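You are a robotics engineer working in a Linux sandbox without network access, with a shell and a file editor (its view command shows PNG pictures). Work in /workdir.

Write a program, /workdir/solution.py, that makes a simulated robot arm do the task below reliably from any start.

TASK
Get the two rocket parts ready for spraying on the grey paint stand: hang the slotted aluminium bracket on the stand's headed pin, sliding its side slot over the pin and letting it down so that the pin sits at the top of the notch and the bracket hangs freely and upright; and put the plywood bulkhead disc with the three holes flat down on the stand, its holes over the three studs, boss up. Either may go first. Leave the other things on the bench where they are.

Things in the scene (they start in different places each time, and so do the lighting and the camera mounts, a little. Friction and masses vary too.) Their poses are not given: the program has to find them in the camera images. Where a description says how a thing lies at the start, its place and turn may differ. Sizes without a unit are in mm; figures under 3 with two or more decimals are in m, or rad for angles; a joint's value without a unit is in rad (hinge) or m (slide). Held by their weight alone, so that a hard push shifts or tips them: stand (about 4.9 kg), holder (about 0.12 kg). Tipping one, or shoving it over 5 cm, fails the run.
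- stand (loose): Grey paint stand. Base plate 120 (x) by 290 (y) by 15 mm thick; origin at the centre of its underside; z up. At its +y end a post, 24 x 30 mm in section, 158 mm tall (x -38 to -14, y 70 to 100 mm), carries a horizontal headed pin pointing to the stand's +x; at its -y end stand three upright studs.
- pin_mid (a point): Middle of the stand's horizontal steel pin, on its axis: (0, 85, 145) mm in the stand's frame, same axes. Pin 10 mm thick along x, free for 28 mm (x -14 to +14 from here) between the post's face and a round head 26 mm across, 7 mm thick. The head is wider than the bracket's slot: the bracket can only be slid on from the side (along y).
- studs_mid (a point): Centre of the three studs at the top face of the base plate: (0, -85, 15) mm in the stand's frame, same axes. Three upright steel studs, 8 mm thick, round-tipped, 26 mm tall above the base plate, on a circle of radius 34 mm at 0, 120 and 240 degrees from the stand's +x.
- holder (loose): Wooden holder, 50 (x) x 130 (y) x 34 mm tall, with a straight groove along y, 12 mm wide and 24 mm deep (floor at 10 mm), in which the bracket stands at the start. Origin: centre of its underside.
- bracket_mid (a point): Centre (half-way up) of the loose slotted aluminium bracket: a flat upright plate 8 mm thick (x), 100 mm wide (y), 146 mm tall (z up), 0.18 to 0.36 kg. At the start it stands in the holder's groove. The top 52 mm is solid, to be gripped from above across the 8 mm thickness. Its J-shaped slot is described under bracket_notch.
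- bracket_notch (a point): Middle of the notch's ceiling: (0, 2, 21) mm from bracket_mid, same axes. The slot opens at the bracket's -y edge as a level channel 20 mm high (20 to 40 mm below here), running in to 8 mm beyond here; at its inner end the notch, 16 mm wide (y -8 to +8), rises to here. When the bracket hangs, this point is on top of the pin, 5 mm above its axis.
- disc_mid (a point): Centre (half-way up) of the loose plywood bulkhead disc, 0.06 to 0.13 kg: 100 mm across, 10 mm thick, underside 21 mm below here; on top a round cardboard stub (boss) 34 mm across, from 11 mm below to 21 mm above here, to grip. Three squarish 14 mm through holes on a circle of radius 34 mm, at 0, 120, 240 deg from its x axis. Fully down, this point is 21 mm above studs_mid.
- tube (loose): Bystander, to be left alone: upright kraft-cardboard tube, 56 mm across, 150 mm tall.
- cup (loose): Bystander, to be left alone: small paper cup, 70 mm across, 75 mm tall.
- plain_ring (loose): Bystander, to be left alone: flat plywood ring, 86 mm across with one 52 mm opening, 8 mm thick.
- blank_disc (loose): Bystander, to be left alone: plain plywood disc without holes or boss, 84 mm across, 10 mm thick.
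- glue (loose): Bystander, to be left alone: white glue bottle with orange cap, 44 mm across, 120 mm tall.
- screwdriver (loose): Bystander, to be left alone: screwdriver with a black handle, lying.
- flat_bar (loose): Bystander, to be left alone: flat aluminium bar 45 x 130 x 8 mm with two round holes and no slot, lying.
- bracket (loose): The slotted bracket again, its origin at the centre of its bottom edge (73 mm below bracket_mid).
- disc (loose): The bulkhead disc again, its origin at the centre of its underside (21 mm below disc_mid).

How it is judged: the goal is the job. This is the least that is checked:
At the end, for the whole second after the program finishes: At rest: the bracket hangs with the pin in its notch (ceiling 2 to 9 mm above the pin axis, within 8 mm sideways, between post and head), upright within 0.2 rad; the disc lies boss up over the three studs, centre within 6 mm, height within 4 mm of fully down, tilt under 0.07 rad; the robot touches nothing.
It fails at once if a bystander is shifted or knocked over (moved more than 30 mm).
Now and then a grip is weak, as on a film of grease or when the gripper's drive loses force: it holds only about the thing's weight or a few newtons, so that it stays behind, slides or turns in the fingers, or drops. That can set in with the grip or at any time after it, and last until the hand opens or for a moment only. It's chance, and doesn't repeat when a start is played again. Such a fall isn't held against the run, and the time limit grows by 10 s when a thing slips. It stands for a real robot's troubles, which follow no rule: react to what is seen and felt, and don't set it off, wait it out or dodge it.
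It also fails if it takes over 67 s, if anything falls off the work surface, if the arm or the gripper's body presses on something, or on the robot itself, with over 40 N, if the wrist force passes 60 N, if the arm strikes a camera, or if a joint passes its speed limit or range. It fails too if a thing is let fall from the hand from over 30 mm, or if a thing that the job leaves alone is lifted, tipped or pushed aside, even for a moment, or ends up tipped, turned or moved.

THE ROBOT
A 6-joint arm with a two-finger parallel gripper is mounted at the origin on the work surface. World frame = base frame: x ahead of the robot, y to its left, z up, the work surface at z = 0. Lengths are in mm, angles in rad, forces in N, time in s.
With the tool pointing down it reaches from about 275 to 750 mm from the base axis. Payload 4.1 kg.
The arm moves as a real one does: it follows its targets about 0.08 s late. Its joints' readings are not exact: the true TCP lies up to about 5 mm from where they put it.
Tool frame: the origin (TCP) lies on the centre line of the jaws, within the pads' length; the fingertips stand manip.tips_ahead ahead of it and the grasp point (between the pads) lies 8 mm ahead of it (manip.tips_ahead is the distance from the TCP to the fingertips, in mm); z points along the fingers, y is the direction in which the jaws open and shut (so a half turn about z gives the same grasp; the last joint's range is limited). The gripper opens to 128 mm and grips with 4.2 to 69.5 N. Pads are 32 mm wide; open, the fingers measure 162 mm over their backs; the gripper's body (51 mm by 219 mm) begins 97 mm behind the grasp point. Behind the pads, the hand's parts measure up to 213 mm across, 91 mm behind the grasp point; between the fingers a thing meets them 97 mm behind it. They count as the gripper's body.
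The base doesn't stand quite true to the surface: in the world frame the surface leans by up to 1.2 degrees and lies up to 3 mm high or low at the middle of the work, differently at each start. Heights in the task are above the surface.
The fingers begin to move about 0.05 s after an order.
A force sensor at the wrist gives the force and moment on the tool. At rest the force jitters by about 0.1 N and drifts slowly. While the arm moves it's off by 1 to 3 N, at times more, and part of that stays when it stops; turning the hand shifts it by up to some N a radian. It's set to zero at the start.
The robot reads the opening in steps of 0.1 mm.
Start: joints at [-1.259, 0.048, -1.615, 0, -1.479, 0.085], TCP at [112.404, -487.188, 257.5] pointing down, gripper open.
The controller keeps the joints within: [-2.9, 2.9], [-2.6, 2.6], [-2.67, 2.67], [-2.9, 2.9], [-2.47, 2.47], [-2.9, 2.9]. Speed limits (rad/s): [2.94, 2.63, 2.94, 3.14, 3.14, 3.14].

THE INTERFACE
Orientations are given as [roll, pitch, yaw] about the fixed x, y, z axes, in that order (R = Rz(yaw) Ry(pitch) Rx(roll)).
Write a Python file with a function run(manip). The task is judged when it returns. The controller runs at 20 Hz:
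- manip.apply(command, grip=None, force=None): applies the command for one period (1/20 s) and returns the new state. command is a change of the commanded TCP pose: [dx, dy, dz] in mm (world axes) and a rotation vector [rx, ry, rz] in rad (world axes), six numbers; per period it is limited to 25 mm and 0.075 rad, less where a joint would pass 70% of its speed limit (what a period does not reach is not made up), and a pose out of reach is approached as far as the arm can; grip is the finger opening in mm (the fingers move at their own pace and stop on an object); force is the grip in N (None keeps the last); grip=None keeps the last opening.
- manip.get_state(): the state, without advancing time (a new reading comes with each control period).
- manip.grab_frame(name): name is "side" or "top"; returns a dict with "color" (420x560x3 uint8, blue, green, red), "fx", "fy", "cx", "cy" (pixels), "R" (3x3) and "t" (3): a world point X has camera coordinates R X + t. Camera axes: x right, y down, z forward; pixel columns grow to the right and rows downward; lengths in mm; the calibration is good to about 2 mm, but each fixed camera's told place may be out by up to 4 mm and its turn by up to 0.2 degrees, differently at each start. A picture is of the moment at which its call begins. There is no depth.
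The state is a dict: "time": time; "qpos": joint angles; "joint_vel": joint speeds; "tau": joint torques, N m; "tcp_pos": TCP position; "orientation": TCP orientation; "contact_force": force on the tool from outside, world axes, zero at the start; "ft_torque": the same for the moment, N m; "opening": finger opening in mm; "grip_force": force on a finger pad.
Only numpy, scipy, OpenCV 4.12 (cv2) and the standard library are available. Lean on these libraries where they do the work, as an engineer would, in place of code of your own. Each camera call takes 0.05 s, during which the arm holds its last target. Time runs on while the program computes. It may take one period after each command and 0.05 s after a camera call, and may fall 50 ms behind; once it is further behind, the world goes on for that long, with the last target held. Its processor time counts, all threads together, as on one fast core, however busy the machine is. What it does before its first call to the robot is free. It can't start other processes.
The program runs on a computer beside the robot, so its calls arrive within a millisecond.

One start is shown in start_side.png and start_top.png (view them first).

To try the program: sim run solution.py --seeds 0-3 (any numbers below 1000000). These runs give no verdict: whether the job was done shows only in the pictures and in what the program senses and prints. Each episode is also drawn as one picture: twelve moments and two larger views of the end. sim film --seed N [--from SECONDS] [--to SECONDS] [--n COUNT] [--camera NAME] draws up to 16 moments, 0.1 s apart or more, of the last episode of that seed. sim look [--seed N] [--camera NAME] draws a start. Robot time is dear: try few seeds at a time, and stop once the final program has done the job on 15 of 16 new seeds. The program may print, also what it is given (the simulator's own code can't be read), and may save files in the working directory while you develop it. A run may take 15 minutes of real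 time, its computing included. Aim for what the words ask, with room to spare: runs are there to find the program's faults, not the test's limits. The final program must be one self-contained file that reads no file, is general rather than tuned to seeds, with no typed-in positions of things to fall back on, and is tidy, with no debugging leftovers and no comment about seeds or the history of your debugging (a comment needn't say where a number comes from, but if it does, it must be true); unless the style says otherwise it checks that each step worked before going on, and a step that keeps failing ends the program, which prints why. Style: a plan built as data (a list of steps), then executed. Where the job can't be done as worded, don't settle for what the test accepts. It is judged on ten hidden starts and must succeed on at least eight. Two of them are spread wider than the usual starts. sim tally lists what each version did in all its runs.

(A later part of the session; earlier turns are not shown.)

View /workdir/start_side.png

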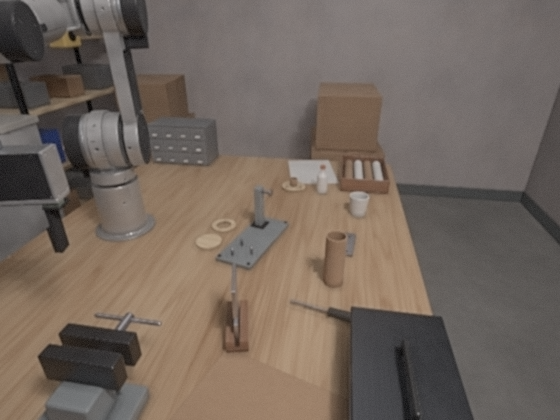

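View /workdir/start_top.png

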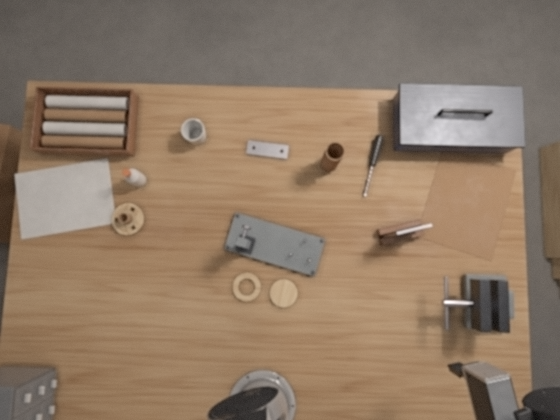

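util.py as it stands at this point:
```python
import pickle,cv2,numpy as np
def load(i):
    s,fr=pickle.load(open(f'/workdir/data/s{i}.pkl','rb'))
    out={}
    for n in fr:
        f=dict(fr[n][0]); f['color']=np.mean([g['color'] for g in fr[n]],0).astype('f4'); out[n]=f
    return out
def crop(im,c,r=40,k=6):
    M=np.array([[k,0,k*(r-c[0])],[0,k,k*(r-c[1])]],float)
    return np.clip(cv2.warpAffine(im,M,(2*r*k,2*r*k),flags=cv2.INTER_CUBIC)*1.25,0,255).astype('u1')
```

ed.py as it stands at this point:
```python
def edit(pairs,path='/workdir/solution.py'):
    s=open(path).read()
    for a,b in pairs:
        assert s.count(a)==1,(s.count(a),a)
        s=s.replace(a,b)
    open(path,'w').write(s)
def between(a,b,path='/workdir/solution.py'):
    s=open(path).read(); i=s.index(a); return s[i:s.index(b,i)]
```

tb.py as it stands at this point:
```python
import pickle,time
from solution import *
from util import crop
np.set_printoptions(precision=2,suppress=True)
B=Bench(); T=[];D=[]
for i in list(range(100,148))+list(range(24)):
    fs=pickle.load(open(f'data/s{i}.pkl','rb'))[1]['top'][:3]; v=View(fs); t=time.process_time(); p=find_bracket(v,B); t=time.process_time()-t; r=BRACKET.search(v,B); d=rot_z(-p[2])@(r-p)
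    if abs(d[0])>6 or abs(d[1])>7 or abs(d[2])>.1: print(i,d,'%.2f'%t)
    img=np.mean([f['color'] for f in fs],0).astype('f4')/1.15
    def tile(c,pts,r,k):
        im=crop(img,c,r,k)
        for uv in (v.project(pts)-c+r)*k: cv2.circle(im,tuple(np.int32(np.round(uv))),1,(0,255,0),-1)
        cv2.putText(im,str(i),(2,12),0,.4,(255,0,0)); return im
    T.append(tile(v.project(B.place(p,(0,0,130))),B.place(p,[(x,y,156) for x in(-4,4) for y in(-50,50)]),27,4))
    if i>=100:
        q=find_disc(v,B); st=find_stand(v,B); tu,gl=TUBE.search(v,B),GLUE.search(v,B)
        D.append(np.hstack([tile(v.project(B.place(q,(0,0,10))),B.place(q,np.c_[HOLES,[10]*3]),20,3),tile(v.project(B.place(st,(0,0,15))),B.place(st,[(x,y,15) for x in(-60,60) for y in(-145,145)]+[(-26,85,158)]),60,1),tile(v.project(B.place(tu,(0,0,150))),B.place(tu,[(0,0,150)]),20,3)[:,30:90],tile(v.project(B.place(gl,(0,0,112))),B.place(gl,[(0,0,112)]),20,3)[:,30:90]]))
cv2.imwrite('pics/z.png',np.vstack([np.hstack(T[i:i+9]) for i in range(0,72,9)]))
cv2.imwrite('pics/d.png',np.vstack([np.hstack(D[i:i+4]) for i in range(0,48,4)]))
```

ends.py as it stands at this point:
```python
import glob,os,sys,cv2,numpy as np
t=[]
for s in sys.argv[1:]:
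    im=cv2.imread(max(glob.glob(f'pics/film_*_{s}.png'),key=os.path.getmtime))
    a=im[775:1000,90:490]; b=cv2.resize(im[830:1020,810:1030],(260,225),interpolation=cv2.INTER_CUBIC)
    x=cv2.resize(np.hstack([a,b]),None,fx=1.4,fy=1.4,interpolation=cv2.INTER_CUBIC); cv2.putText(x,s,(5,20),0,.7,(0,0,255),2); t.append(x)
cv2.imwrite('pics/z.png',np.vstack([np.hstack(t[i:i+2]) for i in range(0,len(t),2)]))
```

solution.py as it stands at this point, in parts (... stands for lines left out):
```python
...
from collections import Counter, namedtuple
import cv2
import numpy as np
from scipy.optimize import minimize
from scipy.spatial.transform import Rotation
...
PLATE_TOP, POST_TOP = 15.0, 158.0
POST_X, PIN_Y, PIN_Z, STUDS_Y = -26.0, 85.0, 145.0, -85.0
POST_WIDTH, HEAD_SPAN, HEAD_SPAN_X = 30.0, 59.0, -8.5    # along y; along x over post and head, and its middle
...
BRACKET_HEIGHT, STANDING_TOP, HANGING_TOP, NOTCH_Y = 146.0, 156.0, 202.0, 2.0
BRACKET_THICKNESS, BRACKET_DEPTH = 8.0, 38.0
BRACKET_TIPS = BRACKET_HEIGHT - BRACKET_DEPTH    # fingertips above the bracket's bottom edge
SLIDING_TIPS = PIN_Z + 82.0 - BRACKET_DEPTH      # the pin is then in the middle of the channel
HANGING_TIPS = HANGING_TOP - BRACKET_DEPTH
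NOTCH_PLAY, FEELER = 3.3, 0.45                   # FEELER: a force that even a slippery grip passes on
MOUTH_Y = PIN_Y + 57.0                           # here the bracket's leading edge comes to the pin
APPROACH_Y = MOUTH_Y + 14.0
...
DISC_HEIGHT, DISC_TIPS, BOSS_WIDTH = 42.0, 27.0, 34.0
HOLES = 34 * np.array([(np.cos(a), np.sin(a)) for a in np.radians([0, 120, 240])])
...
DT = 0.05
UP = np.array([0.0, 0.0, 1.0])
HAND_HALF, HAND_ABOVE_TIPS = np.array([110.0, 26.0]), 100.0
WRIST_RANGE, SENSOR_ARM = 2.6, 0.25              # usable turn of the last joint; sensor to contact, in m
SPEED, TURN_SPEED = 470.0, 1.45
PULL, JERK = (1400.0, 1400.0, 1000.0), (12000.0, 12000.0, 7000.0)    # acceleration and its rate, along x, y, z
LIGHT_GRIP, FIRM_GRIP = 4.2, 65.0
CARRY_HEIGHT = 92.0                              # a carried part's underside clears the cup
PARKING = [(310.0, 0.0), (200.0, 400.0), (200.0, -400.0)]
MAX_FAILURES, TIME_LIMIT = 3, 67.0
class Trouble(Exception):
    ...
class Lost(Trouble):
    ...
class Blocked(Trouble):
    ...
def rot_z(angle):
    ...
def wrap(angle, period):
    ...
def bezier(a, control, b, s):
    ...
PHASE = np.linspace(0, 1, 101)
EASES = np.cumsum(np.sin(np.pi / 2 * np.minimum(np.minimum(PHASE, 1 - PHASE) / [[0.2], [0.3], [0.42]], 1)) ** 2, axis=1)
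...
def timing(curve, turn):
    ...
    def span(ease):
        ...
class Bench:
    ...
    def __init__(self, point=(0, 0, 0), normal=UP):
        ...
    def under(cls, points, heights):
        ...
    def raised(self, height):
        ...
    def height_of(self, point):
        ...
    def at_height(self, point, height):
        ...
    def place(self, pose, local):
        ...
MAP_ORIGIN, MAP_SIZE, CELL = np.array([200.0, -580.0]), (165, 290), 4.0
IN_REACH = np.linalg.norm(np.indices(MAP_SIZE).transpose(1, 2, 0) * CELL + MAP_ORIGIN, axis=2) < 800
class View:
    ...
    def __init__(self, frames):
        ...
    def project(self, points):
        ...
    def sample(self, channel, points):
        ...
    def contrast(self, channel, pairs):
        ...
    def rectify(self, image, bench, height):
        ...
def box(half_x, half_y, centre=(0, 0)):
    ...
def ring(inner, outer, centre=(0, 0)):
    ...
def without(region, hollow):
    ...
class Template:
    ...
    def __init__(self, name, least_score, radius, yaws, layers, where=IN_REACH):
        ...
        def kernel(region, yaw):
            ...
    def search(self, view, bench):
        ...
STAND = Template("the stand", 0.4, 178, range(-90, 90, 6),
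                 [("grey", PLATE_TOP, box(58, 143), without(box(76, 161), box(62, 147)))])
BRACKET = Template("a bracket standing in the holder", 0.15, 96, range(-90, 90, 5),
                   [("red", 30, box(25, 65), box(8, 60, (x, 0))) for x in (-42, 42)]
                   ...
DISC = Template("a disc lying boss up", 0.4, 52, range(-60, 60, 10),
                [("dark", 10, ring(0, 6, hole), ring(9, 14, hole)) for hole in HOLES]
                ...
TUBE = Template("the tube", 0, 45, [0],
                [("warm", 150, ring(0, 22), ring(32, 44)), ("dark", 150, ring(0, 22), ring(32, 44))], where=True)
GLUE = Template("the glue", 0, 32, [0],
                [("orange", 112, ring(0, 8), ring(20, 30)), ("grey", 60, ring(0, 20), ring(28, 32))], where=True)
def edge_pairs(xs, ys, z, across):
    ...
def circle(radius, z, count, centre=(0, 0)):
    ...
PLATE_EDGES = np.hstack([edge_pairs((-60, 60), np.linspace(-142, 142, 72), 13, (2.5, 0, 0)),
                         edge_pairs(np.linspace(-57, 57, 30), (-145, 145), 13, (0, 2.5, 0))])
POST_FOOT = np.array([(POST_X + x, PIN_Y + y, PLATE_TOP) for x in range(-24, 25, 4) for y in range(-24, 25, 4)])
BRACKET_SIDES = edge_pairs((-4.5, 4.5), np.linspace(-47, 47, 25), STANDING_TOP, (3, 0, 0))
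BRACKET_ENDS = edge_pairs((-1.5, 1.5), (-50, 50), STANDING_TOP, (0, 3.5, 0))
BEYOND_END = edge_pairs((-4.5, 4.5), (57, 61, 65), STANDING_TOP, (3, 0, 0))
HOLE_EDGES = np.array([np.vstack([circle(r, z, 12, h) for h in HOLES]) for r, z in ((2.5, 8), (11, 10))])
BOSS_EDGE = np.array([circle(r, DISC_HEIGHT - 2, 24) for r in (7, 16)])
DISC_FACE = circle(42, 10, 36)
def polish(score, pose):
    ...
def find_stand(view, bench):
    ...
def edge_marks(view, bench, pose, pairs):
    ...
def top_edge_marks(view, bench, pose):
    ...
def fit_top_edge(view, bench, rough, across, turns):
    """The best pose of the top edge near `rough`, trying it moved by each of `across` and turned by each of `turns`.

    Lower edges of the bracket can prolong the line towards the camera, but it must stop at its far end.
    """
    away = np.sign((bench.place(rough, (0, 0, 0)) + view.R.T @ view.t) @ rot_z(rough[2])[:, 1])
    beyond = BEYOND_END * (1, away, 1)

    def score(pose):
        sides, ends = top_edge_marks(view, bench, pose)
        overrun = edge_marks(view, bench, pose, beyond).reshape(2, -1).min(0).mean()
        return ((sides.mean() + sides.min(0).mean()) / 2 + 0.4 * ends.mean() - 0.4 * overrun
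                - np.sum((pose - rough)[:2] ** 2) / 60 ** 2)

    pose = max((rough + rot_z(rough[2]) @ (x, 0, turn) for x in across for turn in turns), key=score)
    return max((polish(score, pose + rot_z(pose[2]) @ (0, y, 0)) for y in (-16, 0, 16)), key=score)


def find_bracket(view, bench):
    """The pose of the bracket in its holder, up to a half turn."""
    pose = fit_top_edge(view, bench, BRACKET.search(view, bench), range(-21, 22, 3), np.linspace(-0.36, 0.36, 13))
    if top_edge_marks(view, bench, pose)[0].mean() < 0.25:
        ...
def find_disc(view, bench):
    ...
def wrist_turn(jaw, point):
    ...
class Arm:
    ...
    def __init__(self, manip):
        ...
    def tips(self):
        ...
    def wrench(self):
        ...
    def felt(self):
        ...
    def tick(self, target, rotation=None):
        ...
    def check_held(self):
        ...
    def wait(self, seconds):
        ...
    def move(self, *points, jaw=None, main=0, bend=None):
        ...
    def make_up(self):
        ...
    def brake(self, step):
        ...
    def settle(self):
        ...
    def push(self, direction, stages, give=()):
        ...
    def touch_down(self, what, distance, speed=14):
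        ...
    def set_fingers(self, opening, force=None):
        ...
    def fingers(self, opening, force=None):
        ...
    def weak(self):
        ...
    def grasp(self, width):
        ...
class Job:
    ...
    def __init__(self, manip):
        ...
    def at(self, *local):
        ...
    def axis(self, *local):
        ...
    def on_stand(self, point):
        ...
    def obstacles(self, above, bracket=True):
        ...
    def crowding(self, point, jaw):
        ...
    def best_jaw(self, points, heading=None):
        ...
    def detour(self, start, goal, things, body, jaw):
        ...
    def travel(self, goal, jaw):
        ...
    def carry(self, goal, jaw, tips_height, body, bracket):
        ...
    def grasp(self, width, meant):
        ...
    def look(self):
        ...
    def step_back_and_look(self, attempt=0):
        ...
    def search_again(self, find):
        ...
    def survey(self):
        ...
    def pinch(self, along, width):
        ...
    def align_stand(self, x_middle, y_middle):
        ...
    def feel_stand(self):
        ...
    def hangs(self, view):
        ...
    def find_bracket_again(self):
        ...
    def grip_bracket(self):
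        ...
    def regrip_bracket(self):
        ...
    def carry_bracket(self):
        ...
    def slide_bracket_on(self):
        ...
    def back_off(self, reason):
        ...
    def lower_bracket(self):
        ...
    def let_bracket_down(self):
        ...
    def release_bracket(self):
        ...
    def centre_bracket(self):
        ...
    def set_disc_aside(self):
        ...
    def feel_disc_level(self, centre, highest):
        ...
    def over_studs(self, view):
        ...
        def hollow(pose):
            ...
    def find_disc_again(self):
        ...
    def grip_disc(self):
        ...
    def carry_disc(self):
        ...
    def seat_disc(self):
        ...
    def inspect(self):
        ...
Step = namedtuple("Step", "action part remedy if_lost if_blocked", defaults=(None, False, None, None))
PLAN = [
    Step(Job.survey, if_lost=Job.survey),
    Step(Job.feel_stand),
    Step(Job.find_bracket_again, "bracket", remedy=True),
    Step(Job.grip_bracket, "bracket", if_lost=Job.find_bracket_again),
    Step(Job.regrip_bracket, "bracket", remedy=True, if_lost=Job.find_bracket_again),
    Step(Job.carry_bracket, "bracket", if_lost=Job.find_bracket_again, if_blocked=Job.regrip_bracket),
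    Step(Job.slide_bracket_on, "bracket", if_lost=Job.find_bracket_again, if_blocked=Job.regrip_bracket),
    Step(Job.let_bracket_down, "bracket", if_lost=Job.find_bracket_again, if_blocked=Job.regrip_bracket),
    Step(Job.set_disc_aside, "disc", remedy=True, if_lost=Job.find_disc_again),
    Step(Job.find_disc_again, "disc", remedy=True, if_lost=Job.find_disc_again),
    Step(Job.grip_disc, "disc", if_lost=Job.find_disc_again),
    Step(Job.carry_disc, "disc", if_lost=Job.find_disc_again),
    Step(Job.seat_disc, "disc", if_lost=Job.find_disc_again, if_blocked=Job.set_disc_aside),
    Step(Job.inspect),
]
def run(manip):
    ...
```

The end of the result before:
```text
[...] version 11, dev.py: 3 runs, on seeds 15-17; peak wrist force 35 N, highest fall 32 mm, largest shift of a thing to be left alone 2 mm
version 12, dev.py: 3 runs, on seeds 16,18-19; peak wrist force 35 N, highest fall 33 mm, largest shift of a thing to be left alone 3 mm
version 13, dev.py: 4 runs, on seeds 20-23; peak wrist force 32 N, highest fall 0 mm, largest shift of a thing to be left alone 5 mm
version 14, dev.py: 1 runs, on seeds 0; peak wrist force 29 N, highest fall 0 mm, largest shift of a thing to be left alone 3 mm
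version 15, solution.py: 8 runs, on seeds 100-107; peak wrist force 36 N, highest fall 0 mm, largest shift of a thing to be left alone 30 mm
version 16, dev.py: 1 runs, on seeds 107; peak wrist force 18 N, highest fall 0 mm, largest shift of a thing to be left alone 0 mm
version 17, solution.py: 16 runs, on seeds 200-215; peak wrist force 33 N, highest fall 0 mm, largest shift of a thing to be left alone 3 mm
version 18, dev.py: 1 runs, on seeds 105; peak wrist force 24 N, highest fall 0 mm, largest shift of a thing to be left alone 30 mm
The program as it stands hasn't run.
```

```bash
cd /workdir && sed -n 420,960p solution.py
```

```bash
cd /workdir && cat > t112.py <<'E'
import pickle
from solution import *
from util import crop
np.set_printoptions(precision=2,suppress=True)
B=Bench()
fs=pickle.load(open('data/s112.pkl','rb'))[1]['top'][:3]; v=View(fs); p=find_bracket(v,B); r=BRACKET.search(v,B)
print(p,r,rot_z(-p[2])@(r-p))
img=np.mean([f['color'] for f in fs],0).astype('f4')/1.15
c=v.project(B.place(p,(0,0,130)))
a=crop(img,c,40,10); b=a.copy()
for q,col in((p,(0,255,0)),(r,(255,0,0))):
  for uv in (v.project(B.place(q,[(x,y,156) for x in(-4,4) for y in(-50,50)]+[(x,y,34) for x in(-25,25) for y in(-65,65)]))-c+40)*10: cv2.circle(b,tuple(np.int32(np.round(uv))),3,col,-1)
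cv2.imwrite('pics/z.png',np.hstack([a,b]))
away = np.sign((B.place(r, (0, 0, 0)) + v.R.T @ v.t) @ rot_z(r[2])[:, 1]);print(away)
for y in range(-40,41,5):
    q=p+rot_z(p[2])@(0,y,0); s,e=top_edge_marks(v,B,q)
    print(y,s.mean(1),e.mean(0),edge_marks(v,B,q,BEYOND_END*(1,away,1)).reshape(2,-1).mean(1))
E
python3 t112.py
```

View /workdir/pics/z.png

```text
        for share in np.linspace(1, 0, ticks + 1)[1:]:
            self.tick(self.target + share * step)

    def settle(self):
        """Wait for the hand to stand still; returns whether it is at its target."""
        places = [self.tips]
        while len(places) < 3 or (np.ptp(places[-3:], axis=0).max() > 0.7 and len(places) < 12):
            self.wait(DT)
            places.append(self.tips)
        return np.linalg.norm(self.tips - self.target) < 4

    def push(self, direction, stages, give=()):
        """Advance in stages (distance, speed, force limit), yielding to forces along the axes `give`.

        Returns the fingertips' place when the limit was met, or None if it was not.
        """
        base, gone, end, pace = self.felt(), 0.0, 0.0, 0.0
        give = np.reshape(give, (-1, 3))
        given = np.zeros(len(give))
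        for distance, speed, limit in stages:
            end += distance
            while gone < end:
                pace += np.clip(speed - pace, -200 * DT, 200 * DT)
                gone += pace * DT
                side = give @ (self.wrench - base)[0]
                yielded = np.clip(given + 0.04 * (side - np.clip(side, -1, 1)), -5, 5) - given
                given += yielded
                self.tick(self.target + direction * pace * DT + yielded @ give)
                self.check_held()
                if (base - self.wrench)[1] @ direction > limit:
                    touch = self.tips
                    self.tick(self.target + direction * ((touch - self.target) @ direction))
                    return touch
        return None

    def touch_down(self, what, distance, speed=14):
        touch = self.push(-self.tilt[:, 2], [(distance, speed, 2.5)])
        if touch is None:
            raise Lost(f"{what} was not felt")
        return touch

    def set_fingers(self, opening, force=None):
        self.grip, self.force, self.held_width = opening, force, None

    def fingers(self, opening, force=None):
        """Move the fingers until they stand still; returns the opening."""
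        self.set_fingers(opening, force)
        openings = []
        while len(openings) < 4 or (np.ptp(openings[-2:]) > 0.4 and len(openings) < 40):
            self.wait(DT)
            openings.append(self.state["opening"])
        return openings[-1]

    @property
    def weak(self):
        """Whether a firm grip reads too low; a greasy one does not show here."""
        return self.state["grip_force"] < 0.9 * FIRM_GRIP

    def grasp(self, width):
        """Close gently, so that the part can line up with the pads, then firmly; again if the grip reads weak."""
        for _ in range(MAX_FAILURES):
            self.fingers(0, 10)
            opening = self.fingers(0, FIRM_GRIP)
            if abs(opening - width) > 3:
                raise Lost(f"the fingers closed to {opening:.1f} mm, not to {width:.0f}")
            if not self.weak:
                self.held_width = opening
                return
            print(f"{self.state['time']:.1f} s: the grip is weak")
            self.fingers(width + 7)
        raise Lost("no firm grip was had")


# ---------------------------------------------------------------- the job

class Job:
    """What is known of the scene, and the actions that the plan is made of."""

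    def __init__(self, manip):
        self.manip, self.arm, self.bench = manip, Arm(manip), Bench()
        self.camera_shift = np.zeros(3)
        self.first_view = self.stand = self.bracket = self.disc = self.disc_home = None
        self.bystanders = []
        self.disc_level = self.turn = self.empty_weight = 0.0
        self.high = 0.0               # how much higher than meant the fingers sit on the part they hold
        self.slot_in_doubt = False
        self.placed = set()

    # -- places and clearances

    def at(self, *local):
        return self.bench.place(self.stand, local)

    def axis(self, *local):
        return self.at(*local) - self.at(0, 0, 0)

    def on_stand(self, point):
        return (point - self.at(0, 0, 0)) @ self.bench.tilt @ rot_z(self.stand[2])

    def obstacles(self, above, bracket=True):
        """Upright cylinders (x, y, radius) around the things that reach higher than `above`."""
        things = self.bystanders + [(*self.at(x, PIN_Y, PIN_Z)[:2], r, POST_TOP)
                                    for x, r in ((POST_X, 19), (0, 8), (17, 13))]
        if bracket and "bracket" in self.placed:
            things += [(*self.at(0, PIN_Y + y, PIN_Z)[:2], 14, HANGING_TOP) for y in range(-44, 45, 22)]
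        elif bracket:
            things += [(*self.bench.place(self.bracket, (0, y, 100))[:2], 16, STANDING_TOP) for y in range(-44, 45, 22)]
        return np.array([t[:3] for t in things if t[3] > above]).reshape(-1, 3)

    def crowding(self, point, jaw):
        """How much room the hand's body lacks, with the fingertips at `point`; very high if the wrist can't turn so."""
        things = self.obstacles(self.bench.height_of(point) + HAND_ABOVE_TIPS - 12)
        beyond = abs((things[:, :2] - point[:2]) @ rot_z(jaw)[:2, :2]) - HAND_HALF
        room = np.linalg.norm(np.maximum(beyond, 0), axis=1) - things[:, 2]
        return 25 - room.min(initial=25) + 1000 * (abs(wrist_turn(jaw, point)) > WRIST_RANGE)

    def best_jaw(self, points, heading=None):
        """The nearest jaw heading that is free at all points: along `heading`, if that is given."""
        now = self.arm.jaw
        options = now + np.radians(range(-180, 180, 10)) if heading is None else heading + np.pi * np.arange(-3, 4)
        return min(options, key=lambda jaw: abs(jaw - now) + sum(self.crowding(p, jaw) for p in points))

    def detour(self, start, goal, things, body, jaw):
        """The bend of the shortest arc within reach that keeps `body` off `things`, and the room it lacks.

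        `body` is (offsets across the jaws' heading, radius).
        """
        s = np.linspace(0, 1, 41)
        steps = np.arange(-420, 421, 35)
        bends = (start + goal) / 2 + np.array([(x, y, 0) for x in steps for y in steps]) @ self.bench.tilt.T
        arcs = bezier(start[:2], bends[:, None, :2], goal[:2], s[:, None])
        reach = np.linalg.norm(arcs, axis=2)
        lack = np.maximum(reach - max(730, reach[0, 0], reach[0, -1]), min(300, reach[0, 0], reach[0, -1]) - reach)
        headings = self.arm.jaw + (jaw - self.arm.jaw) * s
        across = np.c_[-np.sin(headings), np.cos(headings)]
        from_ends = np.minimum(*(np.linalg.norm(arcs - end[:2], axis=2) for end in (start, goal)))
        margin = np.minimum(3 + 0.2 * from_ends, 25)
        for x, y, radius in things:
            for offset in body[0]:
                room = np.linalg.norm(arcs + offset * across - (x, y), axis=2) - radius - body[1]
                lack = np.maximum(lack, margin - room)
        lack = np.maximum(lack.max(axis=1), 0)
        best = np.argmin(np.linalg.norm(np.diff(arcs, axis=1), axis=2).sum(axis=1) + 100 * lack)
        return bends[best], lack[best]

    def travel(self, goal, jaw):
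        """Take the empty hand to `goal`, over everything."""
        height = (HANGING_TOP if "bracket" in self.placed else POST_TOP) + 32
        start, over = (self.bench.at_height(p, max(height, self.bench.height_of(p))) for p in (self.arm.target, goal))
        self.arm.move(start, over, goal, jaw=jaw, main=1, bend=self.detour(start, over, [], None, jaw)[0])

    def carry(self, goal, jaw, tips_height, body, bracket):
        """Take a part to `goal`: low, around the tall things, or over them if there is no way around."""
        for underside in (CARRY_HEIGHT, POST_TOP + 20, HANGING_TOP + 20):
            start, over = (self.bench.at_height(p, underside + tips_height) for p in (self.arm.target, goal))
            bend, lack = self.detour(start, over, self.obstacles(underside - 12, bracket), body, jaw)
            if lack < 3:
                break
        self.arm.move(start, over, goal, jaw=jaw, main=1, bend=bend)

    def grasp(self, width, meant):
        self.arm.grasp(width)
        self.high = (self.arm.tips - meant) @ self.bench.normal

    def look(self):
        view = View([self.manip.grab_frame("top") for _ in range(3)])
        view.shift = self.camera_shift
        return view

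    def step_back_and_look(self, attempt=0):
        spot = self.bench.place((*PARKING[attempt], 0), (HANGING_TOP + 40) * UP)
        self.travel(spot, self.best_jaw([spot]))
        return self.look()

    def search_again(self, find):
        """Look for a lost part, parking the arm elsewhere if it may be hiding it."""
        for attempt in range(len(PARKING)):
            view = self.step_back_and_look(attempt)
            try:
                return view, find(view, self.bench)
            except Lost as trouble:
                reason = trouble
        raise Trouble(reason)

    # -- finding the things

    def survey(self):
        view = self.first_view = self.look()
        self.stand, self.bracket = find_stand(view, self.bench), BRACKET.search(view, self.bench)
        self.bystanders = [(*template.search(view, self.bench)[:2], radius, height)
                           for template, radius, height in ((TUBE, 33, 150), (GLUE, 27, 120))]

    def pinch(self, along, width):
        """Close slowly until a finger meets something fixed of known width; where its middle lies on the jaws' axis."""
        arm = self.arm
        before, opening = arm.felt(), arm.state["opening"]
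        while arm.state["grip_force"] < 1:
            opening -= 6 if opening > width + 26 else 1.5
            if opening < width - 12:
                raise Trouble("the post is not between the fingers")
            arm.set_fingers(opening, LIGHT_GRIP)
            arm.wait(DT)
        arm.wait(DT)
        slack = arm.state["opening"] - width
        middle = arm.tips + along * np.sign((arm.wrench - before)[1] @ along) * slack / 2
        arm.set_fingers(106)
        arm.wait(0.1)
        return middle

    def align_stand(self, x_middle, y_middle):
        ex, ey, expected = self.axis(1, 0, 0), self.axis(0, 1, 0), self.at(HEAD_SPAN_X, PIN_Y, PIN_Z)
        error = ex * ((x_middle - expected) @ ex) + ey * ((y_middle - expected) @ ey)
        self.stand = self.stand + (error[0], error[1], 0)

    def feel_stand(self):
        """Touch the post's top, pinch it both ways, touch the base plate twice; correct bench, stand and camera."""
        arm, above, beside = self.arm, POST_TOP + 10, POST_TOP - 18
        arm.set_fingers(0, 20)
        top = self.at(POST_X, PIN_Y, POST_TOP + 16)
        self.travel(top, self.best_jaw([top], self.stand[2] + np.pi / 2))
        touches = [arm.touch_down("the post", 32)]
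        self.bench = Bench(touches[0] - POST_TOP * UP)

        arm.move(self.at(POST_X, PIN_Y, above))
        arm.set_fingers(76)
        arm.wait(0.2)
        arm.move(self.at(-18, PIN_Y, beside))
        y_middle = self.pinch(self.axis(0, 1, 0), POST_WIDTH)
        self.align_stand(self.at(HEAD_SPAN_X, PIN_Y, PIN_Z), y_middle)
        arm.move(self.at(HEAD_SPAN_X, PIN_Y, beside), jaw=self.best_jaw([top], self.stand[2]))
        x_middle = self.pinch(self.axis(1, 0, 0), HEAD_SPAN)
        self.align_stand(x_middle, y_middle)

        spots = [self.at(x, -15, PLATE_TOP + 8) for x in (-40, 40)]
        arm.move(self.at(HEAD_SPAN_X, PIN_Y, above + 4), self.at(-40, -15, above + 4), jaw=self.best_jaw(spots), main=1)
        arm.set_fingers(0, 20)
        arm.move(spots[0])
        touches.append(arm.touch_down("the base plate", 16))
        arm.move(spots[0], spots[1])
        touches.append(arm.touch_down("the base plate", 16))

        self.bench = Bench.under(touches, (POST_TOP, PLATE_TOP, PLATE_TOP))
        if self.bench.normal[2] < np.cos(0.04):
            raise Trouble("the touches do not fit a stand on the bench")
        arm.tilt = self.bench.tilt
        view = self.first_view
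        self.stand = find_stand(view, self.bench)
        seen = self.at(0, 0, 0)
        self.align_stand(x_middle, y_middle)
        view.shift = self.camera_shift = view.shift + self.at(0, 0, 0) - seen
        self.bracket = find_bracket(view, self.bench)
        self.disc = self.disc_home = find_disc(view, self.bench)

    # -- the bracket

    def hangs(self, view):
        """Whether the bracket's top edge is seen where it is when the bracket hangs upright."""
        level = self.bench.raised(HANGING_TOP - STANDING_TOP)
        expected = np.array([*self.at(0, PIN_Y - NOTCH_Y, HANGING_TOP - STANDING_TOP)[:2], self.stand[2]])
        pose = fit_top_edge(view, level, expected, range(-8, 9, 2), [0])
        sides, ends = top_edge_marks(view, level, pose)
        outer_end = ends[:, 1].mean()    # the other end may not show against the grey base plate
        return (np.all(abs(rot_z(-pose[2]) @ (pose - expected)) < (12, 9, 0.2))
                and sides.min(0).mean() > 0.2 and outer_end > 0.15)

    def find_bracket_again(self):
        self.arm.fingers(32)
        view, pose = self.search_again(lambda view, bench: None if self.hangs(view) else find_bracket(view, bench))
        if pose is None:
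            self.placed.add("bracket")
        elif np.linalg.norm(pose[:2] - self.bracket[:2]) < 30:
            self.bracket = pose
        else:
            raise Trouble("the bracket is neither in the holder nor on the pin, and can't be taken up from the bench")

    def grip_bracket(self):
        """Grip it, taking the slot to open to the side that needs the smaller turn; sliding it on tests that."""
        self.turn = wrap(self.stand[2] - self.bracket[2], np.pi)
        self.bracket[2] = self.stand[2] - self.turn
        grip = self.bench.place(self.bracket, (0, NOTCH_Y, STANDING_TOP - BRACKET_DEPTH))
        pin = self.at(0, APPROACH_Y, SLIDING_TIPS)
        jaw = min(self.bracket[2] + np.pi * np.arange(-3, 4),
                  key=lambda j: abs(j - self.arm.jaw) + self.crowding(grip, j) + self.crowding(pin, j + self.turn))
        self.arm.set_fingers(36)
        self.travel(grip, jaw)
        self.empty_weight = self.arm.felt()[0, 2]
        self.grasp(BRACKET_THICKNESS, grip)

    def regrip_bracket(self):
        """Stand it on the base plate between loose fingers, which squares it, and grip it afresh."""
        arm, side, clear = self.arm, 45, SLIDING_TIPS + 12
        rest = self.at(side, 20, PLATE_TOP + BRACKET_TIPS)
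        arm.move(self.at(side, APPROACH_Y, clear), self.at(side, 20, clear), rest + self.axis(0, 0, 46))
        touch = arm.touch_down("the base plate under the bracket", 56, 22)
        sag = self.bench.height_of(touch) - self.bench.height_of(rest) - self.high
        arm.set_fingers(13)
        arm.move(rest)
        self.grasp(BRACKET_THICKNESS, rest)
        self.turn = 0.0
        if self.slot_in_doubt and abs(sag) < 2.5:    # it sat true in the hand, so its slot is on the other side
            self.turn = min((-np.pi, np.pi), key=lambda t: abs(wrist_turn(arm.jaw + t, rest)))

    def carry_bracket(self):
        self.slot_in_doubt = False
        self.carry(self.at(0, APPROACH_Y, SLIDING_TIPS + self.high), self.arm.jaw + self.turn, BRACKET_TIPS,
                   (range(-45, 46, 18), 9), bracket=False)
        if self.arm.weak:
            raise Blocked("the grip has become too weak to feel the way")

    def slide_bracket_on(self):
        """Slowly through the slot's mouth, faster along the channel, and slowly up to its end."""
        arm = self.arm
        arm.push(self.axis(0, -1, 0), [(6, 22, 1.5), (17, 22, 0.6), (34, 50, 6), (7, 12, 3), (24, 12, FEELER)],
                 give=[self.axis(0, 0, 1)])
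        y = self.on_stand(arm.tips)[1]
        if y > PIN_Y + 15:
            self.slot_in_doubt = abs(y - MOUTH_Y) < 6 and not arm.weak
            self.back_off("the pin does not pass along the slot")

    def back_off(self, reason):
        """Take the bracket off the pin again, unless the pin turns out to be caught in the notch."""
        arm = self.arm
        arm.move(arm.target + self.axis(0, 2, 0))
        y = self.on_stand(arm.target)[1]
        caught = arm.push(self.axis(0, 1, 0), [(10, 20, 4), (APPROACH_Y - y - 10, 45, 6)], give=[self.axis(0, 0, 1)])
        if caught is None:
            raise Blocked(reason)
        if self.on_stand(caught)[1] > PIN_Y + 20:
            raise Trouble("the bracket is jammed on the pin")

    def lower_bracket(self):
        """Lower the bracket until the pin bears it; returns how far it went down."""
        arm = self.arm
        start = self.on_stand(arm.target)[2]
        fall = start - HANGING_TIPS - self.high
        touch = arm.push(self.axis(0, 0, -1), [(fall - 6, 24, 2), (10, 10, 2)], give=[self.axis(0, 1, 0)])
        if touch is None and arm.felt()[0, 2] < self.empty_weight - 1.2:
            arm.move(arm.target + self.axis(0, 0, fall + 4))
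            self.back_off("the pin does not take the bracket's weight")
        return start - self.on_stand(arm.target)[2]

    def let_bracket_down(self):
        """Let go only with the pin in the notch: the bracket has gone well down, or it is caught both ways."""
        arm, outward = self.arm, self.axis(0, 1, 0)
        for _ in range(MAX_FAILURES):
            arm.move(arm.target + NOTCH_PLAY * outward)
            if self.lower_bracket() > 13:
                break
            arm.move(arm.target + self.axis(0, 0, 2))
            if arm.push(outward, [(11, 12, FEELER)]) is not None:
                arm.move(arm.target - NOTCH_PLAY * outward)
                self.lower_bracket()
                break
            arm.push(-outward, [(10, 25, 2), (22, 12, FEELER)], give=[self.axis(0, 0, 1)])
        else:
            self.back_off("the notch was not found")
        slipped = arm.weak or abs(self.on_stand(arm.tips)[2] - HANGING_TIPS - self.high) > 2.5
        self.release_bracket()
        if slipped:
            self.centre_bracket()
        self.placed.add("bracket")

    def release_bracket(self):
        self.arm.wait(0.15)
        self.arm.fingers(36)

    def centre_bracket(self):
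        """A bracket that slipped may hang askew, with the pin in a corner: hang it again, midway between the walls."""
        arm, outward, grip = self.arm, self.axis(0, 1, 0), self.at(0, PIN_Y, HANGING_TIPS)
        arm.move(grip)
        self.grasp(BRACKET_THICKNESS, grip)
        arm.move(grip + self.axis(0, 0, 5))
        walls = []
        for side in (outward, -outward):
            arm.push(side, [(9, 10, 1.5)])
            walls.append(arm.tips)
            arm.move(arm.target - side * 2)
        arm.move(arm.target + outward * ((np.mean(walls, axis=0) - arm.target) @ outward))
        arm.push(self.axis(0, 0, -1), [(9, 10, 2)])
        self.release_bracket()

    # -- the disc

    def set_disc_aside(self):
        arm = self.arm
        self.carry(self.bench.place(self.disc_home, (0, 0, DISC_TIPS + 20)), arm.jaw - self.turn,
                   DISC_TIPS, ([0], 52), bracket=True)
        arm.touch_down("the bench under the disc", 30, 20)

    def feel_disc_level(self, centre, highest):
        """The height of the disc's underside above the bench, from a touch on its boss."""
        over = self.bench.at_height(centre, highest + DISC_HEIGHT + 6)
        if np.linalg.norm(self.arm.target[:2] - over[:2]) < 10:
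            self.arm.move(over)
            self.arm.fingers(12, 20)
        else:
            self.arm.set_fingers(12, 20)
            self.travel(over, self.best_jaw([self.bench.at_height(centre, DISC_HEIGHT)]))
        level = self.bench.height_of(self.arm.touch_down("the disc's boss", highest + 14, 20)) - DISC_HEIGHT
        self.arm.move(self.arm.target + self.axis(0, 0, 8))
        return level

    def over_studs(self, view):
        """Whether the disc's face and the hollow of its boss are seen centred over the studs."""
        level, expected = self.bench.raised(PLATE_TOP), self.at(0, STUDS_Y, PLATE_TOP) * (1, 1, 0)

        def hollow(pose):
            return view.contrast("hole", level.place((pose[0], pose[1], 0), BOSS_EDGE)).mean()

        pose = polish(hollow, expected)
        face = view.sample("wood", level.place(pose, DISC_FACE)).mean()
        return np.linalg.norm((pose - expected)[:2]) < 8 and hollow(pose) > 0.15 and face > 0.6

    def find_disc_again(self):
        """Look for it; on or beside the stand or the holder, feel how high it lies."""
        self.arm.fingers(56)
        studs = self.at(0, STUDS_Y, 0)
        view, pose = self.search_again(
            lambda view, bench: np.r_[studs[:2], self.stand[2]] if self.over_studs(view) else find_disc(view, bench))
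        centre = self.bench.place(pose, (0, 0, 0))
        x, y, _ = self.on_stand(centre)
        self.disc, self.disc_level = pose, 0.0
        if (abs(x) < 115 and abs(y) < 200) or np.linalg.norm(pose[:2] - self.bracket[:2]) < 115:
            self.disc_level = self.feel_disc_level(centre, 45)
            if np.linalg.norm(centre - studs) < 12 and abs(self.disc_level - PLATE_TOP) < 2.5:
                self.placed.add("disc")
                return
            self.disc = find_disc(view, self.bench.raised(self.disc_level))

    def grip_disc(self):
        """Squeeze the boss one way, then grip it at right angles to that: it is then centred in the hand."""
        arm = self.arm
        grip = self.bench.place(self.disc, (0, 0, self.disc_level + DISC_TIPS))
        seat = self.at(0, STUDS_Y, PLATE_TOP + DISC_TIPS)
        least = wrap(self.stand[2] - self.disc[2], 2 * np.pi / 3)
        headings = arm.jaw + np.radians(range(-180, 181, 10))
        at_grip = [self.crowding(grip, jaw) for jaw in headings]
        turns = (least, least - np.sign(least) * 2 * np.pi / 3)
        at_seat = [[self.crowding(seat, jaw + turn) + abs(turn) for turn in turns] for jaw in headings]
        pairs = [(i, j) for i in range(len(headings)) for j in (i - 9, i + 9) if 0 <= j < len(headings)]
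        costs = [abs(headings[i] - arm.jaw) + at_grip[i] + at_grip[j] + min(at_seat[j]) for i, j in pairs]
        first, second = pairs[np.argmin(costs)]
        self.turn = turns[np.argmin(at_seat[second])]

        arm.set_fingers(58)
        self.travel(grip, headings[first])
        if not -3 < arm.fingers(0, 10) - BOSS_WIDTH < 12:    # a disc that lies tilted reads wider
            raise Lost("the boss is not between the fingers")
        arm.set_fingers(52)
        arm.wait(0.1)
        if max(at_grip[min(first, second):max(first, second) + 1]) > 10:
            clear = self.bench.at_height(grip, HANGING_TOP + 20 - HAND_ABOVE_TIPS)
            arm.move(clear, clear, grip, jaw=headings[second], main=1)
        else:
            arm.move(grip, jaw=headings[second])
        self.grasp(BOSS_WIDTH, grip)

    def carry_disc(self):
        self.carry(self.at(0, STUDS_Y, PLATE_TOP + 36 + DISC_TIPS), self.arm.jaw + self.turn,
                   DISC_TIPS, ([0], 52), bracket=True)

    def seat_disc(self):
        """Lower it over the studs, yielding sideways; if it stops at an odd height, let go and feel how it lies."""
        arm = self.arm
        touch = arm.push(self.axis(0, 0, -1), [(16, 16, 10), (13, 22, 8), (12, 10, 5)],
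                         give=[self.axis(1, 0, 0), self.axis(0, 1, 0)])
        gap = self.bench.height_of(arm.tips) - DISC_TIPS - self.high - PLATE_TOP
        if gap > 18:
            raise Blocked("the holes do not meet the studs")
        arm.fingers(46, 10)
        if touch is None or abs(gap) > 3:
            gap = self.feel_disc_level(self.at(0, STUDS_Y, 0), PLATE_TOP + max(gap, 0) + 8) - PLATE_TOP
            if abs(gap) > 2.5:
                raise Lost("the disc is not down on the base plate")
        self.placed.add("disc")

    # -- the result

    def inspect(self):
        """Move clear and check both parts in the picture."""
        if self.arm.state["time"] > TIME_LIMIT - 6:
            self.arm.move(self.arm.target + 30 * UP)
            print("There is no time for a last look; both parts were felt to be in place.")
            return
        view = self.step_back_and_look()
        if not self.hangs(view):
            raise Trouble("the bracket is not seen hanging upright")
        if not self.over_studs(view):
            raise Trouble("the disc is not seen over the studs")


# A step is skipped once its part is placed. A remedy is entered only after a failure, and leads on down the list.
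Step = namedtuple("Step", "action part remedy if_lost if_blocked", defaults=(None, False, None, None))

PLAN = [
    Step(Job.survey, if_lost=Job.survey),
    Step(Job.feel_stand),
    Step(Job.find_bracket_again, "bracket", remedy=True),
    Step(Job.grip_bracket, "bracket", if_lost=Job.find_bracket_again),
    Step(Job.regrip_bracket, "bracket", remedy=True, if_lost=Job.find_bracket_again),
    Step(Job.carry_bracket, "bracket", if_lost=Job.find_bracket_again, if_blocked=Job.regrip_bracket),
    Step(Job.slide_bracket_on, "bracket", if_lost=Job.find_bracket_again, if_blocked=Job.regrip_bracket),
    Step(Job.let_bracket_down, "bracket", if_lost=Job.find_bracket_again, if_blocked=Job.regrip_bracket),
    Step(Job.set_disc_aside, "disc", remedy=True, if_lost=Job.find_disc_again),
    Step(Job.find_disc_again, "disc", remedy=True, if_lost=Job.find_disc_again),
    Step(Job.grip_disc, "disc", if_lost=Job.find_disc_again),
    Step(Job.carry_disc, "disc", if_lost=Job.find_disc_again),
    Step(Job.seat_disc, "disc", if_lost=Job.find_disc_again, if_blocked=Job.set_disc_aside),
    Step(Job.inspect),
]


def run(manip):
    job, failures = Job(manip), Counter()
    actions = [step.action for step in PLAN]
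    index, mending = 0, False
    while index < len(PLAN):
        step = PLAN[index]
        index += 1
        if step.part in job.placed or (step.remedy and not mending):
            continue
        name = step.action.__name__.replace("_", " ")
        try:
            step.action(job)
            mending = step.remedy
            print(f"{job.arm.state['time']:.1f} s: {name}: done")
        except Trouble as trouble:
            print(f"{job.arm.state['time']:.1f} s: '{name}' failed: {trouble}")
            failures[name] += 1
            remedy = {Lost: step.if_lost, Blocked: step.if_blocked}.get(type(trouble))
            if remedy is None or failures[name] >= MAX_FAILURES:
                print("Giving up: the job is not done.")
                return
            index, mending = actions.index(remedy), True
    print("The bracket hangs on the pin and the disc is down over the studs.")
```

```text
[439.19 351.49  -0.15] [440.   364.    -0.26] [-1.04 12.5  -0.11]
1.0
-40 [0.44 0.45] [0.   0.13] [0.94 0.8 ]
-35 [0.48 0.49] [0.   0.04] [0.94 0.76]
-30 [0.53 0.53] [0.   0.14] [0.9  0.69]
-25 [0.58 0.57] [0.   0.05] [0.84 0.57]
-20 [0.62 0.61] [0.  0.1] [0.71 0.43]
-15 [0.67 0.64] [0.  0.1] [0.58 0.29]
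-10 [0.72 0.68] [0.   0.25] [0.51 0.16]
-5 [0.75 0.7 ] [0.2  0.07] [0.47 0.05]
0 [0.77 0.71] [0.94 0.18] [0.43 0.04]
5 [0.74 0.67] [0.49 0.05] [0.34 0.09]
10 [0.72 0.63] [0.07 0.11] [0.24 0.08]
15 [0.7  0.58] [0.1  0.15] [0.1  0.03]
20 [0.68 0.55] [0.25 0.23] [0.02 0.01]
25 [0.65 0.51] [0.08 0.26] [0. 0.]
30 [0.63 0.48] [0.39 0.16] [0. 0.]
35 [0.61 0.44] [0.2  0.01] [0. 0.]
40 [0.58 0.4 ] [0.01 0.  ] [0. 0.]
```

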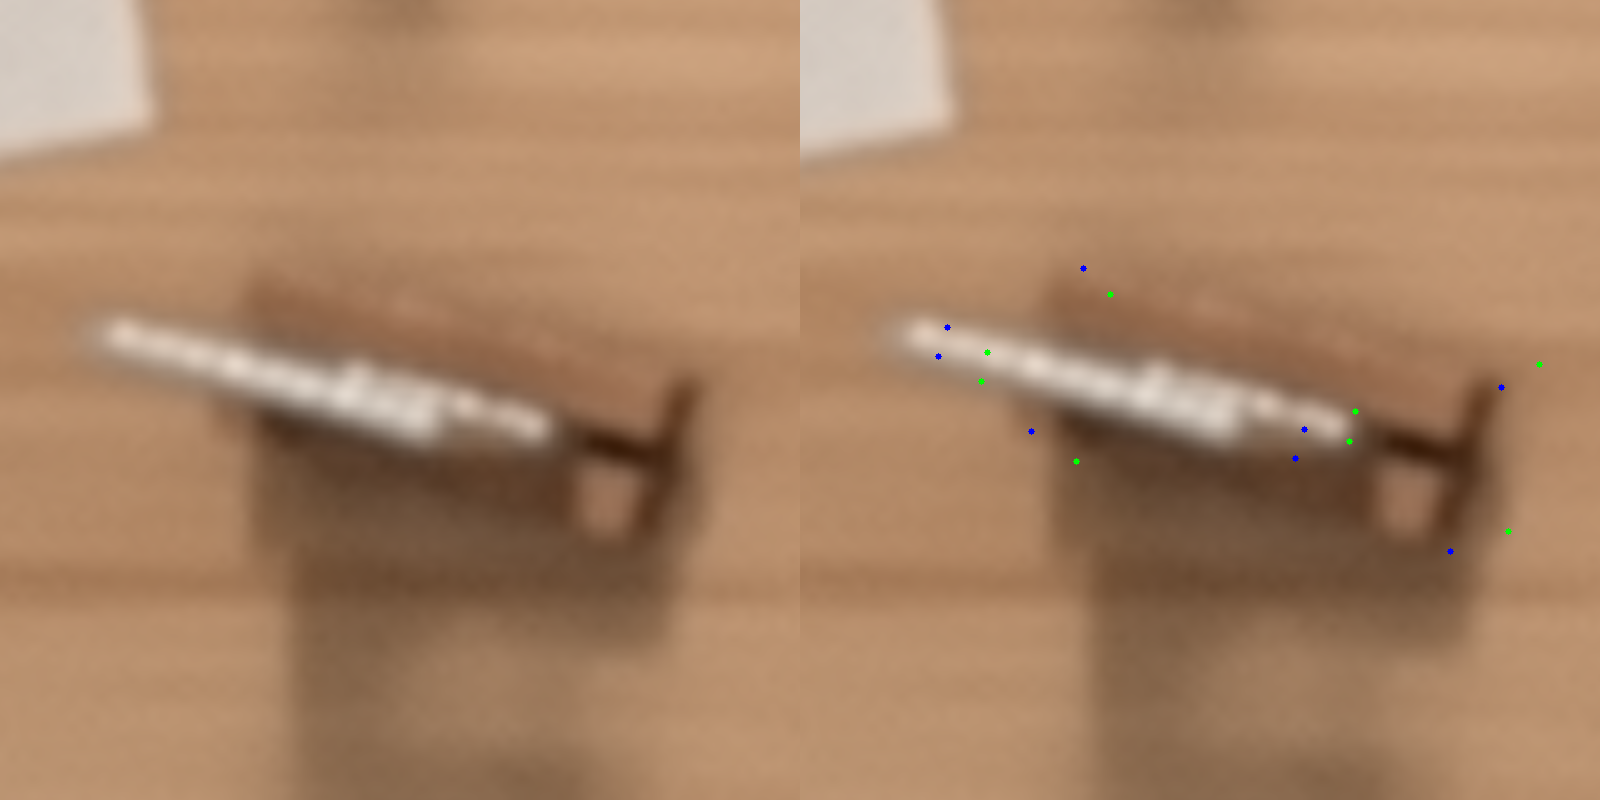

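```bash
cd /workdir && cp solution.py keep18.py && python3 - <<'E'
from ed import *
edit([('''    pose = max((rough + rot_z(rough[2]) @ (x, 0, turn) for x in across for turn in turns), key=score)
    return max((polish(score, pose + rot_z(pose[2]) @ (0, y, 0)) for y in (-16, 0, 16)), key=score)
''','''    starts = [max((rough + rot_z(rough[2]) @ (x, y, turn) for x in across for turn in turns), key=score)
              for y in (-14, 0, 14)]
    return max((polish(score, pose) for pose in starts), key=score)
''')])
E
cat >> t112.py <<'E'
beyond=BEYOND_END*(1,away,1)
def parts(q):
    s,e=top_edge_marks(v,B,q); o=edge_marks(v,B,q,beyond).reshape(2,-1)
    return np.array([s.mean(),s.min(0).mean(),e.mean(),o.min(0).mean(),o.mean(),np.sum((q-r)[:2]**2)/3600])
print(p,parts(p))
q=polish(lambda q:parts(q)@(.5,.5,.4,-.4,0,0),r+rot_z(r[2])@(0,12,-.03));print(q,parts(q))
E
python3 t112.py | sed -n '1p;20,30p'; python3 tb.py
```

```text
[439.04 351.33  -0.15] [440.   364.    -0.26] [-0.93 12.67 -0.11]
[439.04 351.33  -0.15] [0.73 0.66 0.56 0.04 0.23 0.04]
[444.72 379.24  -0.24] [0.73 0.65 0.59 0.   0.   0.07]
105 [-6.95  5.74 -0.13] 0.87
109 [ 0.37 -7.01  0.02] 0.95
112 [-0.93 12.67 -0.11] 0.88
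127 [-0.82 -8.5   0.03] 0.97
129 [0.87 7.65 0.02] 0.87
130 [ -2.53 -15.13  -0.02] 0.96
142 [ 1.31 -7.17  0.02] 0.96
143 [-14.81   9.3   -0.33] 0.85
5 [-0.92 -9.25  0.01] 0.89
9 [-0.58 -8.31 -0.02] 0.95
21 [-1.65 -7.78  0.03] 0.96
```

```bash
cd /workdir && cp keep18.py solution.py && python3 - <<'E'
from ed import *
edit([('edge_marks(view, bench, pose, beyond).reshape(2, -1).min(0).mean()','edge_marks(view, bench, pose, beyond).mean()')])
E
python3 t112.py | sed -n '1p'; python3 tb.py; cat ex3.py | head -40; cat hk.py fin.py
```

```text
[444.71 378.33  -0.25] [440.   364.    -0.26] [ -0.99 -15.05  -0.01]
105 [-7.03  5.38 -0.13] 0.89
109 [ 0.35 -7.15  0.01] 0.75
112 [ -0.99 -15.05  -0.01] 0.90
127 [-0.79 -8.5   0.03] 0.84
129 [0.98 7.61 0.02] 0.96
130 [ -2.48 -15.3   -0.02] 0.94
142 [ 1.37 -7.34  0.02] 0.87
143 [-14.78   9.16  -0.33] 0.81
5 [-0.94 -9.34  0.01] 0.88
9 [-0.61 -8.4  -0.02] 0.77
21 [-1.67 -7.97  0.02] 0.89
import pickle
from solution import *
np.set_printoptions(precision=2,suppress=True,linewidth=200)
B=Bench(); R=[];M=[]
for i,fs,p,pf in pickle.load(open('V.pkl','rb')):
    v=View(fs); q=find_bracket(v,B); M.append(top_edge_marks(v,B,q)[0].mean())
    try: w=rot_z(-q[2])@(find_bracket(View(pf),B)-q)
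    except Lost: w=np.ones(3)*99
    d=rot_z(-q[2])@(p-q)
    if np.any(abs(d)>(1,2.5,.02)): print('changed',i,d)
    if np.any(abs(w)>(3,6,.06)): print('paper',i,w)
print(np.sort(M)[:4])
from fin import *
np.set_printoptions(precision=2,suppress=True)
for s in sys.argv[1:]:
  st,B,sh,top,side=final(s); L=B.raised(46); e=np.r_[B.place(st,(0,83,46))[:2],st[2]]; o=[]
  for fs in (top[-3:],top[:3]):
    v=View(fs); v.shift=sh
    p=fit_top_edge(v,L,e,[(-4,0),(4,0)]); a,b=top_edge_marks(v,L,p); o+=[rot_z(-p[2])@(p-e),'%.2f'%a.reshape(2,-1).min(0).mean(),b.reshape(2,2).mean(0),'|']
  print(s,*o)
import re,pickle,sys,numpy as np,cv2
from solution import *
from util import crop
def final(seed):
    t=open('all.log').read(); blk=[b for b in re.split(r'(?=seed \d+: )',t) if b.startswith(f'seed {seed}: ')][-1]
    p=np.array(eval(re.search(r'ST (\[.*\])',blk).group(1))); log,fr=pickle.load(open(f'logs/s{seed}.pkl','rb'))
    g=lambda n:[f for m,_,f in fr if m==n]
    return p[:3],Bench(p[3:6],p[6:9]),p[9:],g('top'),g('side')
if __name__=='__main__':
  tiles=[]
  for s in sys.argv[1:]:
    st,B,sh,top,side=final(s); row=[]
    for fs,r,k in((top,60,3),(side,45,4)):
        v=View(fs[-3:]); v.shift=sh if fs is top else 0*sh; im=np.mean([f['color'] for f in fs[-3:]],0).astype('f4')
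        c=v.project(B.place(st,(0,10,90))); im=crop(im,c,r,k)
        for uv in (v.project(B.place(st,[(0,33,202),(0,133,202),(0,33,56),(0,133,56),(0,-85,57)]))-c+r)*k: cv2.circle(im,tuple(np.int32(uv)),1,(0,0,255),-1)
        cv2.putText(im,s,(3,15),0,.6,(0,0,0),2); row.append(im)
    tiles.append(np.hstack(row))
  while len(tiles)%2: tiles.append(0*tiles[0])
  cv2.imwrite('pics/z.png',np.vstack([np.hstack(tiles[i:i+2]) for i in range(0,len(tiles),2)]))
```

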